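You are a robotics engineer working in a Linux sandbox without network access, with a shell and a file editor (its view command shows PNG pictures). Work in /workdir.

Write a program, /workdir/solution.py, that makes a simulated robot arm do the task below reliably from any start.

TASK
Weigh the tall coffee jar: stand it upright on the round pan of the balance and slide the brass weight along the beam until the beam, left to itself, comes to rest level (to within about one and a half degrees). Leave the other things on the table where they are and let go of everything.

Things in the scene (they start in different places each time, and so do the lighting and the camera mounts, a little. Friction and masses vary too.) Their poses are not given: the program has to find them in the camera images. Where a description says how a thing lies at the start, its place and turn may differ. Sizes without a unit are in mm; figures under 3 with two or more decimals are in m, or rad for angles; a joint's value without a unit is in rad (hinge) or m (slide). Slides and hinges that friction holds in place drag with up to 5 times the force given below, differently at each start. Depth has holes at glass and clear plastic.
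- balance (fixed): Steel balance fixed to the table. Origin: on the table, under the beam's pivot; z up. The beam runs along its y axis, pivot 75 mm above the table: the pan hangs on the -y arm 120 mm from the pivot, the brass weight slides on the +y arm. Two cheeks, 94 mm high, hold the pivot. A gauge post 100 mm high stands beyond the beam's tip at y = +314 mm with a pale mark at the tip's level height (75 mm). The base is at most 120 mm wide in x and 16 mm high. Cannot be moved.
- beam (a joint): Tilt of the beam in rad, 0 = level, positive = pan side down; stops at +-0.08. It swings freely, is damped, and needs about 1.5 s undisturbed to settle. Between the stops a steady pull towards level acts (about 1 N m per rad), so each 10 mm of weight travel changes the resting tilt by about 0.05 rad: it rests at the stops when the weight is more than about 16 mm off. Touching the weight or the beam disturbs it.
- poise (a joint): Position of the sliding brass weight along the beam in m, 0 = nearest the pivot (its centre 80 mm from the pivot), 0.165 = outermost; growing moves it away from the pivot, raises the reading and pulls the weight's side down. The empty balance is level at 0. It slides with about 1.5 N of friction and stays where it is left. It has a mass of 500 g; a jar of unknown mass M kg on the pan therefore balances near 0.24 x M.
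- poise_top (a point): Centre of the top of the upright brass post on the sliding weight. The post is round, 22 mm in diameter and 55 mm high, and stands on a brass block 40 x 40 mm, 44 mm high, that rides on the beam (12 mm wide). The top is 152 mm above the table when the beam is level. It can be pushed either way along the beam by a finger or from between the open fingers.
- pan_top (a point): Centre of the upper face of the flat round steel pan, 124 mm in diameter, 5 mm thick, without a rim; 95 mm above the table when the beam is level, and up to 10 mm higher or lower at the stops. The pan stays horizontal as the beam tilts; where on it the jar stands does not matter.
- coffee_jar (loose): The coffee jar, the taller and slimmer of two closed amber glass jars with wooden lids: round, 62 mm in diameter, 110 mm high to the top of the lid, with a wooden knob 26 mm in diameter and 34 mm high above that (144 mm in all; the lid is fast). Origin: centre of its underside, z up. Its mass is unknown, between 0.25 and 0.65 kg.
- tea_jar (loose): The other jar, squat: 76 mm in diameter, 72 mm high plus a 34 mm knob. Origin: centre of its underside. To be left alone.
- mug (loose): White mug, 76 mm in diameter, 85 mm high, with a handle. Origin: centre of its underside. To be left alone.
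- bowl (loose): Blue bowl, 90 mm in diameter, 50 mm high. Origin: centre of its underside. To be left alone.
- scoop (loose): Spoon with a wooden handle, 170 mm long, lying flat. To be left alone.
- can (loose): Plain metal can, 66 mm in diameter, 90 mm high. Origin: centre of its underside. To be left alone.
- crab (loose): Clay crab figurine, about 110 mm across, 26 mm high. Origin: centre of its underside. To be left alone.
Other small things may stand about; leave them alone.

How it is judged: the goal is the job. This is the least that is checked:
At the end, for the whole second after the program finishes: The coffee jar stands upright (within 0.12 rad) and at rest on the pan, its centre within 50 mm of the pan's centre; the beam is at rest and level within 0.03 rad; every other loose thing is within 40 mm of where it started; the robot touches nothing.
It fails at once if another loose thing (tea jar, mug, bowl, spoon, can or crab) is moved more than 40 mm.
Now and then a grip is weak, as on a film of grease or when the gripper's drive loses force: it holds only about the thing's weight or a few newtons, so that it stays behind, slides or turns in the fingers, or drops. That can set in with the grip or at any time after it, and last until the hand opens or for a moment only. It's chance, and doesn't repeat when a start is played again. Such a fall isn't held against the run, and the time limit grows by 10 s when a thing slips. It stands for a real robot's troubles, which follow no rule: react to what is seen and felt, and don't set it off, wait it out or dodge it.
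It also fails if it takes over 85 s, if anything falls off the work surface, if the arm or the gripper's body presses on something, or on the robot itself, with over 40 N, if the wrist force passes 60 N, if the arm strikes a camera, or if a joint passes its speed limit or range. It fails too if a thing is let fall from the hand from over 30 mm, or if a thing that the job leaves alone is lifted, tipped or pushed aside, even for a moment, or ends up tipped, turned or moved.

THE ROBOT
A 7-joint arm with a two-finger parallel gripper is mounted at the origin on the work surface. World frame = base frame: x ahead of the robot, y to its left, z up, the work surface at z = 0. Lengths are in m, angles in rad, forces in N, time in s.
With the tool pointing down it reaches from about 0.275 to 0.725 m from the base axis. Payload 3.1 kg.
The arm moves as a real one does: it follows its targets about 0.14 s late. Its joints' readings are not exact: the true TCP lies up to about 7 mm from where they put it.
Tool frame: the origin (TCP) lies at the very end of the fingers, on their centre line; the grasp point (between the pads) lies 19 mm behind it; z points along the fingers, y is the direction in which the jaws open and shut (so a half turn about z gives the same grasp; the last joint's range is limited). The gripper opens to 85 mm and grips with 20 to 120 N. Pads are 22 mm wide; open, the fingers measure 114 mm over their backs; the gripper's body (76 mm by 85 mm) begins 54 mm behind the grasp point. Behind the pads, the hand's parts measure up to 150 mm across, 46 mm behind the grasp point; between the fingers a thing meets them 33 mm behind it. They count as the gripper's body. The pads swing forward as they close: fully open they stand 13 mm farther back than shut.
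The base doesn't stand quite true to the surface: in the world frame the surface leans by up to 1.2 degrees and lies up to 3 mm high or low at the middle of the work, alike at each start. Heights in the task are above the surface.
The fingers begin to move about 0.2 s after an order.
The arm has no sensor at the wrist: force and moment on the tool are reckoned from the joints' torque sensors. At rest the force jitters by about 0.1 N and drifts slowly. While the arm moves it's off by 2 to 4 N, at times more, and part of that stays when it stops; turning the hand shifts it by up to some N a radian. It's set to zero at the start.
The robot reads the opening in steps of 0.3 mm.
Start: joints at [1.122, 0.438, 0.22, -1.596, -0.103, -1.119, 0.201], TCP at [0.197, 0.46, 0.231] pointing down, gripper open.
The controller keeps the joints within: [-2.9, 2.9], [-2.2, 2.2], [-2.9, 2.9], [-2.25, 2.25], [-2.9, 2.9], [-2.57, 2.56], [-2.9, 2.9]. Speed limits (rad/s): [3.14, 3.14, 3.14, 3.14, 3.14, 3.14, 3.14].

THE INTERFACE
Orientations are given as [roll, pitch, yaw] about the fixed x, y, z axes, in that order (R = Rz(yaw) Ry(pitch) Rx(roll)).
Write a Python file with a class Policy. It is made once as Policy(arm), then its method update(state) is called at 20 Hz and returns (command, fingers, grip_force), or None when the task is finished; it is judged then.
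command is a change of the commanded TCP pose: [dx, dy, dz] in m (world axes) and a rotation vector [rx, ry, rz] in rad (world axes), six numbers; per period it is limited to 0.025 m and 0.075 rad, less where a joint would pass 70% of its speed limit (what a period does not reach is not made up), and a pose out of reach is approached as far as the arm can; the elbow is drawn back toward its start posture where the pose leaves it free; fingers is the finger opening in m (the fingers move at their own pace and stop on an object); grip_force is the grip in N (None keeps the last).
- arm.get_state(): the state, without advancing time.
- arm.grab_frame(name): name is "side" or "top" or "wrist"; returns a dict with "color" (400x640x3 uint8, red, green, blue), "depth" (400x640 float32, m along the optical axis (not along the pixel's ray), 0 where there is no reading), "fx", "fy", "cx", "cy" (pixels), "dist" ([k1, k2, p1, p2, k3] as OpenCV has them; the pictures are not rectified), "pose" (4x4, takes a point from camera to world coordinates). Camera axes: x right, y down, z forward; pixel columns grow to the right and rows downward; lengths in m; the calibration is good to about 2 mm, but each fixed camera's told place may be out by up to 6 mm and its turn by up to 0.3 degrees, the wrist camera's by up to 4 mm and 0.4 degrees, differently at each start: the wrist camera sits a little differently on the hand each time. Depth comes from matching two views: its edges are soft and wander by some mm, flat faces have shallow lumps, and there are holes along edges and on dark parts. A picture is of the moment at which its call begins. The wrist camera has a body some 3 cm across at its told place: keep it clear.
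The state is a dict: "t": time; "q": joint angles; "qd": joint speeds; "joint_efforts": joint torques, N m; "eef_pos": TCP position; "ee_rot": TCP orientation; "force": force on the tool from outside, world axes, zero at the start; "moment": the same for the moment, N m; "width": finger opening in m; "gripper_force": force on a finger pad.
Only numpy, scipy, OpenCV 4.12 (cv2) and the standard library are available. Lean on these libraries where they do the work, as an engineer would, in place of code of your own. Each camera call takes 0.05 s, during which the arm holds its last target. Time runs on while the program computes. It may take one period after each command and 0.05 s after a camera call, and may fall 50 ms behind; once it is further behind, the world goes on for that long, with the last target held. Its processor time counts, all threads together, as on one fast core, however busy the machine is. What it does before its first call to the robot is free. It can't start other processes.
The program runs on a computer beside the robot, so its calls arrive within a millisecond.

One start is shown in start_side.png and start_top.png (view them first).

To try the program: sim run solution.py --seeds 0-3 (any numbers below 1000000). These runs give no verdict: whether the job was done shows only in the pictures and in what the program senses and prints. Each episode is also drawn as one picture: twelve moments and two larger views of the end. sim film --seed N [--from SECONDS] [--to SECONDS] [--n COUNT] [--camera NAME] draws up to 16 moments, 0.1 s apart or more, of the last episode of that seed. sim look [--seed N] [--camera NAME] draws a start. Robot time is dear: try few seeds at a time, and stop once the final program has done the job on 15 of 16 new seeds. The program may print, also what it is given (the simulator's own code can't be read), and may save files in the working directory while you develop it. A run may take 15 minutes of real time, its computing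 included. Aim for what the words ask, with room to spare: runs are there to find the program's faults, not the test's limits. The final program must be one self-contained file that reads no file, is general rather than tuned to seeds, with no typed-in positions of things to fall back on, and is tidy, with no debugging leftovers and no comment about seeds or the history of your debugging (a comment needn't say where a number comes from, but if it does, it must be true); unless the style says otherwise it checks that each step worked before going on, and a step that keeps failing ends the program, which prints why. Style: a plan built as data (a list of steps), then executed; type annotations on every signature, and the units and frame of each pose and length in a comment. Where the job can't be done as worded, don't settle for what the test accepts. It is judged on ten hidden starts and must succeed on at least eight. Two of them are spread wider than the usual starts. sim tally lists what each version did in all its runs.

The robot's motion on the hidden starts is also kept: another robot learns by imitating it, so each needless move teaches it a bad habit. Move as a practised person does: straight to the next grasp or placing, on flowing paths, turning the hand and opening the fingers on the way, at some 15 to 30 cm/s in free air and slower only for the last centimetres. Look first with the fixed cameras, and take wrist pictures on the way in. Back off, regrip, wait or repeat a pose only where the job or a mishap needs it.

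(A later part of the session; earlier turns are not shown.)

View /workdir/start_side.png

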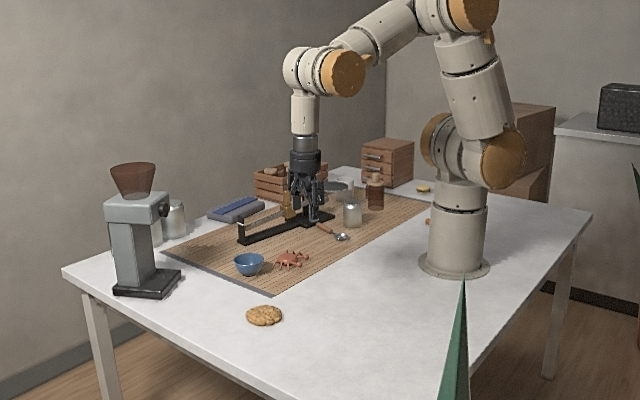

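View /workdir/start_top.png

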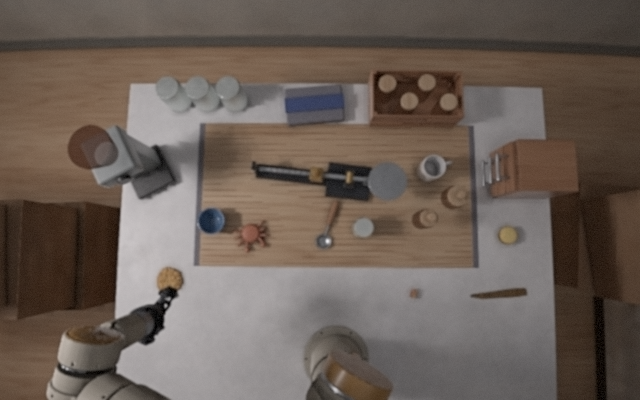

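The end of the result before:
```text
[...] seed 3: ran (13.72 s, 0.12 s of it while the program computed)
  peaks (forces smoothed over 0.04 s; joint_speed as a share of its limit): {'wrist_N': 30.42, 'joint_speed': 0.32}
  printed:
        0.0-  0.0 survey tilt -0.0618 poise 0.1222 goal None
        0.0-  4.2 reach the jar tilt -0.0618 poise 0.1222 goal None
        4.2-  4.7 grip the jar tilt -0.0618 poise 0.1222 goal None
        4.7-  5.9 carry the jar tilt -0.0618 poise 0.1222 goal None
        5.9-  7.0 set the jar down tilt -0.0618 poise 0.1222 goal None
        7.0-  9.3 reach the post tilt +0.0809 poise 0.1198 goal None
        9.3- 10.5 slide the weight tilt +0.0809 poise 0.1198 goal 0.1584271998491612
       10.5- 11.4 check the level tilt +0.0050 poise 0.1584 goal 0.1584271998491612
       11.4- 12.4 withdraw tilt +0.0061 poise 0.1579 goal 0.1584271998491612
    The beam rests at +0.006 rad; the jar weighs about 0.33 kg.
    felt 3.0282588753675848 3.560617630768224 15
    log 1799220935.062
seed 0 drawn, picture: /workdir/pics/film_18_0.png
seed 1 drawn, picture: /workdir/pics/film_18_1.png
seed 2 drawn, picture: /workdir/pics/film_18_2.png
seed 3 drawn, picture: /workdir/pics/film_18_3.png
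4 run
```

```bash
cd /workdir; wc solution.py; ls -la logs; cat > lg.py <<'E'
import pickle,sys,numpy as np
from scipy.spatial.transform import Rotation as R
np.set_printoptions(precision=1,suppress=True,legacy='1.25',linewidth=200)
log,fr=pickle.load(open(f'logs/{sys.argv[1]}.pkl','rb'))
for l in log:
  if float(sys.argv[2])<=l['t']<=float(sys.argv[3]): print(round(l['t'],2),l['tag'][:9],(l['ref']*1e3),(l['eef_pos']-l['ref'])*1e3,l['force'],round(l['width']*1e3,1),round(l['gripper_force']),round(np.linalg.norm(l['cmd'][0][:3])*20,2))
E
python3 lg.py 1799220935.196 3.3 9.8;python3 lg.py 1799220935.196 13.7 15;  python3 lg.py 1799220935.062 5.8 7.8
```

```text
  972  5873 49663 solution.py
total 169500
drwxr-xr-x 2 agent agent     4096 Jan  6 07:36 .
drwxr-xr-x 6 agent agent     4096 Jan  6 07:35 ..
-rw-r--r-- 1 agent agent 67108864 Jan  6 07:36 1799220934.965.pkl
-rw-r--r-- 1 agent agent 25303926 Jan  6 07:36 1799220935.049.pkl
-rw-r--r-- 1 agent agent 19882461 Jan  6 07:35 1799220935.062.pkl
-rw-r--r-- 1 agent agent 61258940 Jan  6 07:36 1799220935.196.pkl
3.32 reach the [ 455.1 -135.8  184. ] [-6.3 17.1 22.1] [-3.6  0.5  0.8] 53.9 0 0.17
3.37 reach the [ 455.1 -137.4  173.9] [-5.3 11.2 27.9] [-3.4  1.9  0.8] 53.9 0 0.2
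3.42 reach the [ 454.9 -137.7  163.1] [-4.   5.9 34. ] [-3.5  1.6  1. ] 53.9 0 0.22
3.47 reach the [ 454.8 -137.7  153.9] [-0.7  1.6 37.7] [-2.   0.2  2.2] 53.9 0 0.18
3.52 reach the [ 454.6 -137.7  146.3] [ 2.1 -0.6 37.7] [-0.2  2.8  0.4] 53.9 0 0.15
3.57 reach the [ 454.5 -137.7  138.8] [ 2.3 -1.8 35.5] [-0.4  1.5 -0.6] 53.9 0 0.15
3.62 reach the [ 454.3 -137.8  131.3] [ 1.2 -2.  32.9] [-0.9  0.9 -1.8] 53.9 0 0.15
3.67 reach the [ 454.2 -137.8  124.8] [ 0.5 -1.9 30.4] [-2.4  1.3 -0.5] 53.9 0 0.13
3.72 reach the [ 454.1 -137.8  120.1] [ 0.5 -1.9 27.1] [-2.4  1.6 -1.8] 53.9 0 0.09
3.77 reach the [ 454.1 -137.8  117.4] [ 0.6 -1.9 22.4] [-2.7  3.6 -3.1] 53.9 0 0.05
3.82 reach the [ 454.  -137.8  116.1] [ 0.5 -1.9 16.8] [-2.4  3.5 -2.8] 53.9 0 0.03
3.87 reach the [ 454.  -137.8  115.9] [ 0.1 -1.9 11.3] [-3.2  2.3 -1.7] 53.9 0 0.01
3.92 reach the [ 453.8 -139.4  122. ] [-0.  -0.2  0.9] [-2.7  1.9 -0.2] 53.9 0 0.02
3.97 reach the [ 453.9 -138.8  119.6] [-0.2 -0.6  0.4] [-2.3  1.7  0. ] 53.9 0 0.05
4.02 reach the [ 454.  -138.1  116.9] [-0.  -1.   1.5] [-3.2  1.8  0.2] 53.9 0 0.05
4.07 reach the [ 454.  -137.8  116. ] [ 0.6 -1.1  1.5] [-2.9  2.3  0.2] 53.9 0 0.02
4.12 reach the [ 454.  -137.8  115.9] [ 1.1 -0.8  0. ] [-2.2  1.8 -0.1] 53.9 0 0.0
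4.17 grip the  [ 454.  -137.8  115.9] [ 1.1  0.  -2.3] [-2.8  2.  -0.4] 53.9 0 0.0
4.22 grip the  [ 454.  -137.8  115.9] [ 0.6  0.9 -4.5] [-2.9  1.1 -1.5] 53.9 0 0.0
4.27 grip the  [ 454.  -137.8  115.9] [ 0.2  1.4 -5.9] [-2.9  1.4 -1. ] 53.9 0 0.0
4.32 grip the  [ 454.  -137.8  115.9] [ 0.1  1.5 -6.4] [-2.9  1.6 -0.5] 53.9 0 0.0
4.37 grip the  [ 454.  -137.8  115.9] [ 0.2  1.3 -6.6] [-3.3  1.5 -0.6] 53.9 0 0.0
4.42 grip the  [ 454.  -137.8  115.9] [-0.   1.3 -7.2] [-3.4  1.3 -1.1] 48.0 0 0.0
4.47 grip the  [ 454.  -137.8  115.9] [-0.3  1.3 -7.4] [-4.9  6.9 33.6] 41.0 19 0.0
4.52 grip the  [ 454.  -137.8  115.9] [ 0.8  1.  -6.6] [-5.   8.6 33.9] 33.6 18 0.0
4.57 grip the  [ 454.  -137.8  115.9] [ 1.8 -0.2 -6. ] [-4.6 -3.6 32.9] 26.2 21 0.0
4.62 carry the [ 454.  -137.8  117.2] [ 1.9 -0.7 -7.3] [-3.9  5.1 37.9] 24.9 69 0.03
4.67 carry the [ 454.  -137.8  119.4] [ 1.9 -0.5 -9.5] [-4.4  1.8 36.2] 24.9 68 0.04
4.72 carry the [ 454.  -137.8  123.7] [  1.9  -0.6 -13.8] [-3.7  3.2 33.9] 24.9 68 0.09
4.77 carry the [ 454.  -137.8  129.9] [  1.9  -0.5 -19.9] [-2.3 -0.3 18.4] 24.9 66 0.12
4.82 carry the [ 454.  -137.8  137.7] [  1.5  -0.1 -27.6] [-1.5 -0.7 -1.2] 24.9 58 0.16
4.87 carry the [ 454.  -137.8  147.4] [ -0.1   1.5 -36. ] [-2.   0.6 -5. ] 24.9 57 0.19
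4.92 carry the [ 454.  -137.8  158.7] [ -2.2   2.3 -43.2] [-2.2  0.3 -5. ] 24.9 57 0.23
4.97 carry the [ 454.  -137.8  171.6] [ -4.8   2.5 -49.7] [-3.5 -0.8 -5.8] 24.9 58 0.26
5.02 carry the [ 454.  -137.8  184.6] [ -5.    2.4 -54.1] [-1.6  0.3 -3.6] 24.9 57 0.26
5.07 carry the [ 454.  -137.8  197.6] [ -4.4   2.2 -56.6] [-2.3  0.6 -4.6] 24.9 57 0.26
5.12 carry the [ 454.3 -137.6  210.3] [ -4.    2.  -57.5] [-1.5  2.1 -2.6] 24.9 57 0.25
5.17 carry the [ 455.8 -136.8  221.5] [ -5.   1. -56.] [-1.9  2.5 -2. ] 24.9 58 0.23
5.22 carry the [ 458.8 -135.1  231. ] [ -7.6  -0.8 -52.6] [-1.2  2.6 -2.9] 24.9 58 0.2
5.27 carry the [ 463.3 -132.6  239. ] [-11.6  -3.4 -47.8] [-2.6  2.4 -3.4] 24.9 58 0.19
5.32 carry the [ 469.3 -129.2  245.1] [-16.4  -6.6 -41.7] [-2.6  1.8 -1.5] 24.9 58 0.18
5.37 carry the [ 476.8 -124.9  249.5] [-21.6  -9.9 -35.4] [-3.3  0.6 -1.4] 24.9 58 0.19
5.42 carry the [ 485.7 -119.9  252. ] [-26.9 -13.1 -28.7] [-2.8 -0.7 -1.6] 24.9 58 0.21
5.47 carry the [ 496.  -114.1  252.9] [-32.  -16.4 -22.2] [-3.6  0.  -1.7] 24.9 58 0.24
5.52 carry the [ 507.2 -107.8  252.8] [-37.  -20.2 -16.2] [-2.5  1.  -3.5] 24.9 58 0.26
5.57 carry the [ 518.6 -101.4  252.6] [-40.6 -24.  -10.1] [-3.3 -0.  -1.9] 24.9 58 0.26
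5.62 carry the [529.8 -95.  252.3] [-42.  -26.2  -6.1] [-4.8 -0.3 -1.4] 24.9 58 0.26
5.67 carry the [540.1 -89.2 252.1] [-42.  -26.1  -5.1] [-3.8  0.  -3. ] 24.9 58 0.23
5.72 set the j [549.  -84.3 252. ] [-40.2 -24.7  -5.2] [-3.5 -0.1 -3.5] 24.9 58 0.2
5.82 set the j [556.5 -80.4 252. ] [-26.6 -15.8  -6.7] [ 0.4  1.  -4.1] 24.9 57 0.17
5.87 set the j [562.5 -77.5 252. ] [-26.2 -14.4  -7.4] [-2.9  1.2 -4.6] 24.9 58 0.13
5.92 set the j [567.  -75.5 252. ] [-25.2 -14.1  -7.1] [-4.3  1.1 -2.7] 24.9 58 0.1
5.97 set the j [569.6 -74.3 249.9] [-21.3 -12.2  -5.1] [-5.   1.  -3.3] 24.9 58 0.07
6.02 set the j [570.9 -73.7 245.4] [-15.5  -9.1  -0.7] [-2.9  1.5 -4.1] 24.9 58 0.09
6.07 set the j [571.5 -73.3 239. ] [-10.2  -6.4   5.5] [-0.5  1.6 -2.7] 24.9 58 0.13
6.12 set the j [571.7 -73.2 232.5] [-5.9 -4.6 10.8] [-1.8  1.2 -2.8] 24.9 58 0.13
6.17 set the j [571.7 -73.2 227. ] [-4.1 -3.4 13.6] [-2.   0.6 -1.9] 24.9 57 0.11
6.22 set the j [571.6 -73.2 222. ] [-3.4 -2.5 14.2] [-6.3  1.5 -3. ] 24.9 58 0.1
6.27 set the j [571.5 -73.2 217.1] [-0.2 -1.8 14.1] [-2.9  1.8 -2.9] 24.9 57 0.1
6.32 set the j [571.4 -73.2 213.3] [ 0.5 -1.1 12.1] [-3.7  2.1 -3.5] 24.9 58 0.08
6.37 set the j [571.4 -73.2 211.2] [-0.2 -0.3  8.1] [-3.8  0.7 -4.7] 24.9 58 0.04
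6.42 set the j [571.3 -73.2 209.7] [-0.8  0.4  4. ] [-3.9  1.6 -3.7] 24.9 58 0.03
6.47 set the j [571.3 -73.2 208.2] [-0.8  0.6  1.3] [-2.2  1.7 -2.6] 24.9 58 0.03
6.52 set the j [571.3 -73.2 206.7] [-0.8  0.5 -0.3] [-1.7  0.3 -2.6] 24.9 58 0.03
6.57 set the j [571.2 -73.2 205.2] [-0.6  0.7 -0.8] [-1.2  1.3 -2.9] 24.9 58 0.03
6.62 set the j [571.2 -73.2 203.7] [-0.   1.4 -0.8] [-1.1  1.2 -2.1] 24.9 58 0.03
6.67 set the j [571.2 -73.2 202.2] [ 0.5  2.  -0.6] [-1.   1.8 -0.8] 24.9 58 0.03
6.72 set the j [571.1 -73.2 200.7] [ 0.7  2.4 -0.5] [-1.5  1.2 -1.2] 24.9 58 0.03
6.77 set the j [571.1 -73.2 199.2] [ 0.7  2.7 -0.6] [-1.4  0.6 -0.7] 24.9 58 0.03
6.82 set the j [571.1 -73.2 197.7] [ 0.8  3.2 -0.7] [-1.   1.7 -1.1] 24.9 58 0.03
6.87 set the j [571.1 -73.2 196.2] [ 0.8  3.6 -0.8] [-0.8  2.1 -1.2] 24.9 58 0.03
6.92 set the j [571.  -73.2 194.7] [ 0.8  4.  -0.9] [-1.   2.  -1.4] 24.9 58 0.03
6.97 set the j [572.  -69.2 192.4] [0. 0. 0.] [-0.6  4.1  8.3] 24.9 61 0.09
7.02 set the j [572.  -69.2 192.4] [ 0.4 -0.4 -0.6] [-1.1  4.4 14.7] 24.9 62 0.0
7.07 set the j [572.  -69.2 192.4] [ 1.  -0.9 -1.3] [-1.8  3.4 21.4] 24.9 65 0.0
7.12 set the j [572.  -69.2 192.4] [ 1.4 -0.8 -2. ] [-4.1  3.3 27.9] 24.9 67 0.0
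7.17 set the j [572.  -69.2 192.4] [ 1.6 -0.7 -2.4] [-4.9  2.9 31.1] 24.9 68 0.0
7.22 set the j [572.  -69.2 192.4] [ 1.7 -0.6 -2.5] [-5.4  2.4 32.5] 24.9 68 0.0
7.27 set the j [572.  -69.2 192.4] [ 2.2 -0.7 -2.7] [-4.7 -1.5 28.6] 30.5 14 0.0
7.32 reach the [572.  -69.2 193.7] [ 2.3 -0.8 -4.4] [-3.3 -2.6 24.9] 37.9 12 0.03
7.37 reach the [572.  -69.2 196. ] [ 2.4 -0.1 -7.1] [-2.3 -2.  21.4] 45.0 10 0.04
7.42 reach the [572.1 -69.2 200.3] [  2.3   0.6 -11.7] [-2.7 -3.  20.9] 45.9 10 0.09
7.47 reach the [572.2 -69.2 206.4] [  2.4   0.5 -17.8] [-3.5 -2.4 21. ] 45.9 10 0.12
7.52 reach the [572.4 -69.2 214.3] [  2.1   0.6 -25.8] [-2.9 -3.1 21.9] 45.9 10 0.16
7.57 reach the [572.6 -69.1 223.9] [  0.6   1.  -34.8] [ 0.7 -2.1 14.7] 45.9 7 0.19
7.62 reach the [572.8 -68.3 232.8] [ -2.    1.5 -41.8] [-2.6  1.6 -1.9] 45.9 0 0.18
7.67 reach the [572.9 -65.6 239.9] [ -3.5  -0.4 -44.1] [-0.9  0.7 -1.9] 45.9 0 0.15
7.72 reach the [573.1 -61.  245. ] [ -3.3  -5.  -41.1] [-1.6  0.8  0.5] 45.9 0 0.14
7.77 reach the [573.1 -54.4 248.3] [ -2.2 -11.4 -35.4] [-0.8  0.4  2.2] 45.9 0 0.15
7.82 reach the [573.2 -46.  249.7] [ -1.2 -18.6 -28.3] [-1.8 -0.2  1.9] 45.9 0 0.17
7.87 reach the [573.2 -35.6 249.9] [ -0.6 -26.7 -21.7] [-0.8  0.5  0.5] 45.9 0 0.21
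7.92 reach the [573.3 -23.5 250. ] [ -0.9 -36.1 -16.8] [-2.6 -2.3  0.2] 45.9 0 0.24
7.97 reach the [573.3 -10.5 250.1] [ -0.9 -43.  -13.3] [-0.1 -3.4  1.3] 45.9 0 0.26
8.02 reach the [573.4   2.5 250.2] [ -0.5 -46.1 -11.2] [-0.9 -1.1  0.6] 45.9 0 0.26
8.07 reach the [573.4  15.5 250.3] [  0.8 -47.2  -9.8] [-2.9  1.2  1.4] 45.9 0 0.26
8.12 reach the [573.5  28.5 250.4] [  1.9 -47.8  -8.9] [-2.4  0.3  1.4] 45.9 0 0.26
8.17 reach the [573.5  41.5 250.5] [  2.3 -47.8  -8.5] [-0.6  0.8  0.7] 45.9 0 0.26
8.22 reach the [573.6  54.5 250.6] [  2.1 -47.6  -8.5] [-1.8  1.9 -1.7] 45.9 0 0.26
8.27 reach the [573.6  67.5 250.7] [  1.9 -47.4  -8.7] [-4.1  0.5 -0.5] 45.9 0 0.26
8.32 reach the [573.6  80.5 250.8] [  1.4 -47.4  -8.8] [-1.7 -0.9 -0.1] 45.9 0 0.26
8.37 reach the [573.8  93.2 250.8] [  0.4 -47.3  -8.8] [-3.2 -0.8  1.4] 45.9 0 0.26
8.47 reach the [574.1 104.5 250.7] [ -0.9 -33.   -7.4] [-3.5  2.7  0.5] 45.9 0 0.23
8.52 reach the [574.5 114.1 250.4] [ -0.9 -33.5  -5.8] [-3.   2.2  1. ] 45.9 0 0.19
8.57 reach the [575.  121.9 250.1] [ -0.9 -34.6  -4.9] [-2.6 -1.4  0.8] 45.9 0 0.16
8.62 reach the [575.4 127.9 249.8] [ -1.1 -31.3  -4.7] [-3.2  0.8 -0.2] 45.9 0 0.12
8.67 reach the [575.8 131.9 248.4] [ -1.2 -24.6  -3.6] [-2.9  0.8  0.4] 45.9 0 0.09
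8.72 reach the [575.9 134.3 244.3] [ -1.  -17.4   0.2] [-2.9  1.7 -0.2] 45.9 0 0.1
8.77 reach the [575.9 135.9 237.9] [ -0.7 -11.5   6. ] [-1.5  2.9 -0.1] 45.9 0 0.13
8.82 reach the [575.8 137.1 229.7] [ 0.  -7.2 13.2] [-2.   2.2  1.4] 45.9 0 0.17
8.87 reach the [575.7 137.8 219.6] [-0.6 -5.1 20.6] [-4.6  1.2  2.3] 45.9 0 0.2
8.92 reach the [575.4 138.2 207.8] [ 1.4 -2.5 28.4] [-3.5  1.1  2.1] 45.9 0 0.24
8.97 reach the [575.2 138.3 195.7] [ 3.4  0.5 34.2] [-2.6  1.4  0.5] 45.9 0 0.24
9.02 reach the [574.9 138.2 185.4] [ 3.4  2.4 35.4] [-1.7  0.3 -0.1] 45.9 0 0.21
9.07 reach the [574.8 138.2 176.8] [ 2.8  2.8 33.2] [-1.   0.5  0.6] 45.9 0 0.17
9.12 reach the [574.6 138.2 169.2] [ 2.3  2.7 29.2] [-2.6 -1.1  0.7] 45.9 0 0.15
9.17 reach the [574.4 138.2 161.7] [ 1.6  2.5 25.3] [-1.8 -0.5  0.4] 45.9 0 0.15
9.22 reach the [574.3 138.1 154.2] [ 1.1  2.4 22.8] [-2.2  1.1  0.8] 45.9 0 0.15
9.27 reach the [574.1 138.1 146.7] [ 1.   2.4 21.7] [-2.6  2.  -1.5] 45.9 0 0.15
9.32 reach the [573.9 138.1 139.2] [ 1.3  2.5 21.5] [-2.7  2.9  0.4] 45.9 0 0.15
9.37 reach the [573.8 138.1 131.7] [ 1.6  2.6 21.6] [-2.4  1.   0.6] 45.9 0 0.15
9.42 reach the [573.6 138.1 124.5] [ 1.8  2.6 21.4] [-2.5  1.  -0.6] 45.9 0 0.15
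9.47 reach the [573.5 138.  118.7] [ 1.8  2.6 19.7] [-0.9  0.1 -0.3] 45.9 0 0.11
9.52 reach the [573.4 138.  114.8] [ 1.7  2.7 16.1] [-1.5  1.2  1. ] 45.9 0 0.08
9.57 reach the [573.3 138.  112.9] [ 1.4  2.6 10.6] [-1.5  0.9  0.5] 45.9 0 0.04
9.62 reach the [573.3 138.  111.9] [1.  2.5 4.9] [-1.8  2.3  0.9] 45.9 0 0.02
9.67 slide the [573.4 139.3 111.9] [ 0.3  1.  -0.5] [-1.1  1.2  0.2] 45.9 0 0.03
9.77 slide the [573.5 141.6 112. ] [-0.3 -1.8 -5.8] [-2.5  1.6  1.5] 45.9 0 0.05
13.72 check the [574.8 203.7 116.6] [ 0.2  1.3 -6.6] [-2.3  1.5  2. ] 45.9 0 0.0
13.77 check the [574.8 203.7 116.6] [ 0.2  1.4 -6.7] [-1.9  1.8  1.9] 45.9 0 0.0
13.82 slide the [574.8 202.7 116.5] [ 0.2  2.4 -6.6] [-1.9  1.8  1.9] 45.9 0 0.02
13.92 slide the [574.7 200.2 116.5] [ 0.3  4.9 -6.6] [-2.   1.9  1.9] 45.9 0 0.05
13.97 slide the [574.6 196.1 116.5] [ 0.4  9.  -6.6] [-2.2  1.6  1.6] 45.9 0 0.08
14.02 slide the [574.5 192.9 116.5] [ 0.5 12.2 -6.6] [-1.9  1.7  1.7] 45.9 0 0.06
14.07 slide the [574.5 191.6 116.5] [ 0.5 13.5 -6.6] [-2.   1.8  2.2] 45.9 0 0.03
14.12 slide the [574.5 191.3 116.5] [-0.2 13.2 -7.1] [-1.7  2.8  2.3] 45.9 0 0.01
14.17 slide the [574.5 191.3 116.5] [-1.1 10.6 -8.5] [-1.6  2.9  1.9] 45.9 0 0.0
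14.22 slide the [574.5 191.3 116.5] [-1.7  6.7 -9.7] [-0.6  1.9 -0.2] 45.9 0 0.0
14.27 slide the [574.5 191.3 116.5] [-1.5  4.2 -9.6] [-2.   6.   1.8] 45.9 1 0.0
14.32 slide the [574.5 192.3 116.5] [-1.2  2.8 -8.8] [-4.1  4.6  0.6] 45.9 1 0.02
14.37 slide the [574.6 194.8 116.5] [-1.1  0.  -8.2] [-4.8  4.3  1.3] 45.9 1 0.05
14.42 slide the [574.6 198.5 116.5] [-0.9 -3.9 -7.6] [-5.8  4.4  1.1] 45.9 1 0.07
14.47 slide the [574.7 200.6 116.4] [-0.6 -6.2 -7.3] [-3.2  2.3  0.2] 45.9 0 0.04
14.52 slide the [574.7 201.4 116.4] [-0.5 -7.  -7.4] [-3.6  3.9  1.1] 45.9 1 0.02
14.57 check the [574.7 201.4 116.4] [-0.5 -6.9 -7.4] [-3.9  1.4 -0.7] 45.9 0 0.0
14.62 check the [574.7 201.4 116.4] [ 0.8 -5.6 -6.5] [-2.6  1.7 -1. ] 45.9 0 0.0
14.67 check the [574.7 201.4 116.4] [ 1.8 -3.5 -5.3] [-2.5  2.   0.2] 45.9 0 0.0
14.72 check the [574.7 201.4 116.4] [ 2.  -2.  -4.6] [-1.9  2.   0.6] 45.9 0 0.0
14.77 check the [574.7 201.4 116.4] [ 1.7 -1.3 -4.5] [-2.3  1.5  0. ] 45.9 0 0.0
14.82 check the [574.7 201.4 116.4] [ 1.5 -0.7 -4.5] [-2.2  1.2  0.4] 45.9 0 0.0
14.87 check the [574.7 201.4 116.4] [ 1.3 -0.1 -4.8] [-2.3  2.1  0. ] 45.9 0 0.0
14.92 check the [574.7 201.4 116.4] [ 0.9  0.2 -5.3] [-2.9  2.6  0.3] 45.9 0 0.0
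5.82 carry the [ 603.7 -148.8  254. ] [-47.2  -0.9  -3.7] [ 1.6 -2.1 -4.8] 24.9 45 0.23
5.87 set the j [ 613.9 -148.3  253.8] [-44.7  -0.5  -4.2] [ 0.2 -2.1 -6.7] 24.9 45 0.21
5.97 set the j [ 622.5 -148.   253.8] [-28.7   0.9  -5.8] [ 4.  -1.8 -5.5] 24.9 45 0.17
6.02 set the j [ 629.3 -147.9  253.8] [-28.3   1.6  -6.8] [-0.3  0.3 -6.7] 24.9 45 0.14
6.07 set the j [ 634.3 -147.9  253.8] [-26.8   1.4  -6.3] [-0.8 -0.6 -4.4] 24.9 45 0.1
6.12 set the j [ 637.2 -148.   251.8] [-22.1   1.2  -4.1] [-0.7  0.1 -4.9] 24.9 45 0.07
6.17 set the j [ 638.6 -148.   247.3] [-15.6   1.7   0.3] [ 0.9 -0.8 -3.4] 24.9 45 0.1
6.22 set the j [ 639.3 -148.   240.8] [-9.6  2.1  6.4] [ 0.5 -1.6 -3.9] 24.9 45 0.13
6.27 set the j [ 639.5 -148.   234.3] [-5.   2.2 11.4] [ 1.4 -1.4 -3.1] 24.9 45 0.13
6.32 set the j [ 639.5 -147.9  228.8] [-2.3  2.  13.9] [ 3.6 -1.7 -3.1] 24.9 45 0.11
6.37 set the j [ 639.4 -147.9  223.8] [-2.8  1.7 14.4] [-2.7 -1.1 -4.7] 24.9 46 0.1
6.42 set the j [ 639.3 -147.9  218.9] [-0.6  1.3 14.5] [ 0.9 -1.9 -3.7] 24.9 45 0.1
6.47 set the j [ 639.2 -147.9  214.7] [ 0.7  1.4 13.3] [ 1.3 -1.9 -3.5] 24.9 45 0.08
6.52 set the j [ 639.2 -147.9  212.2] [0.7 2.4 9.9] [-0.3 -1.4 -4.4] 24.9 45 0.05
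6.57 set the j [ 639.1 -147.9  210.6] [0.5 3.5 5.9] [-0.3 -0.  -3.7] 24.9 45 0.03
6.62 set the j [ 639.4 -144.3  211.8] [0. 0. 0.] [0.7 1.4 4.4] 24.9 47 0.08
6.67 set the j [ 639.4 -144.3  211.8] [-0.1 -0.6 -3.2] [ 0.3 -0.3 -0.6] 24.9 46 0.0
6.72 set the j [ 639.4 -144.3  211.8] [-0.3 -1.2 -5.3] [ 0.2 -0.9 -2.4] 24.9 46 0.0
6.77 set the j [ 639.4 -144.3  211.8] [-0.5 -1.  -6. ] [-0.  -1.1 -2.2] 24.9 46 0.0
6.82 set the j [ 639.4 -144.3  211.8] [-0.4 -0.8 -6. ] [-0.3 -0.6 -1. ] 24.9 46 0.0
6.87 set the j [ 639.4 -144.3  211.8] [-0.5 -1.  -6.4] [-0.5 -0.9 -1.7] 24.9 46 0.0
6.92 set the j [ 639.4 -144.3  211.8] [-0.5 -1.1 -6.8] [-0.5 -1.3 -0.4] 30.8 0 0.0
6.97 reach the [ 639.4 -144.3  213.1] [-0.1  0.  -8.2] [-0.9 -0.9 -0.2] 38.2 0 0.03
7.02 reach the [ 639.5 -144.3  215.3] [  0.1   1.3 -10.9] [-0.8 -1.5  0.1] 45.0 0 0.04
7.07 reach the [ 639.5 -144.3  219.7] [ -0.    1.9 -15.8] [-1.  -2.2 -0.2] 45.9 0 0.09
7.12 reach the [ 639.7 -144.3  225.8] [  0.3   1.9 -21.8] [-0.5 -2.7 -0.7] 45.9 0 0.12
7.17 reach the [ 639.9 -143.5  233.5] [  0.2   1.1 -28.6] [ 0.4 -2.8 -1.3] 45.9 0 0.16
7.22 reach the [ 640.1 -140.9  240.5] [ -1.8  -1.1 -33.1] [ 0.5 -1.8 -3. ] 45.9 0 0.15
7.27 reach the [ 640.4 -136.3  245.8] [ -2.7  -5.5 -33.3] [-0.9 -2.7 -2.8] 45.9 0 0.14
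7.32 reach the [ 640.8 -130.1  249.3] [ -2.1 -11.7 -29.1] [-1.4 -2.3 -3.4] 45.9 0 0.14
7.37 reach the [ 641.2 -121.7  251. ] [ -1.  -19.4 -22.6] [-0.3 -2.8 -1.6] 45.9 0 0.17
7.42 reach the [ 641.6 -111.5  251.5] [ -0.7 -28.  -16.3] [-0.7 -2.  -1.9] 45.9 0 0.21
7.47 reach the [642.2 -99.4 251.9] [ -1.3 -37.6 -11.8] [-1.1 -4.1 -2.6] 45.9 0 0.24
7.52 reach the [642.8 -86.4 252.4] [ -1.5 -44.7  -9.1] [-1.4 -4.2 -3.7] 45.9 0 0.26
7.57 reach the [643.3 -73.5 252.8] [ -0.2 -48.1  -7.2] [ 2.1 -4.6 -1.9] 45.9 0 0.26
7.62 reach the [643.9 -60.5 253.3] [  0.  -49.4  -6.1] [ 0.3 -2.9 -1.6] 45.9 0 0.26
7.67 reach the [644.5 -47.5 253.8] [ -0.6 -49.6  -6.1] [ 1.2 -1.1 -0.1] 45.9 0 0.26
7.72 reach the [645.1 -34.5 254.2] [ -1.3 -49.5  -6.3] [ 0.5 -1.8 -1.8] 45.9 0 0.26
7.77 reach the [645.6 -21.6 254.7] [ -1.8 -49.4  -6.2] [-0.6 -2.1 -3.8] 45.9 0 0.26
```

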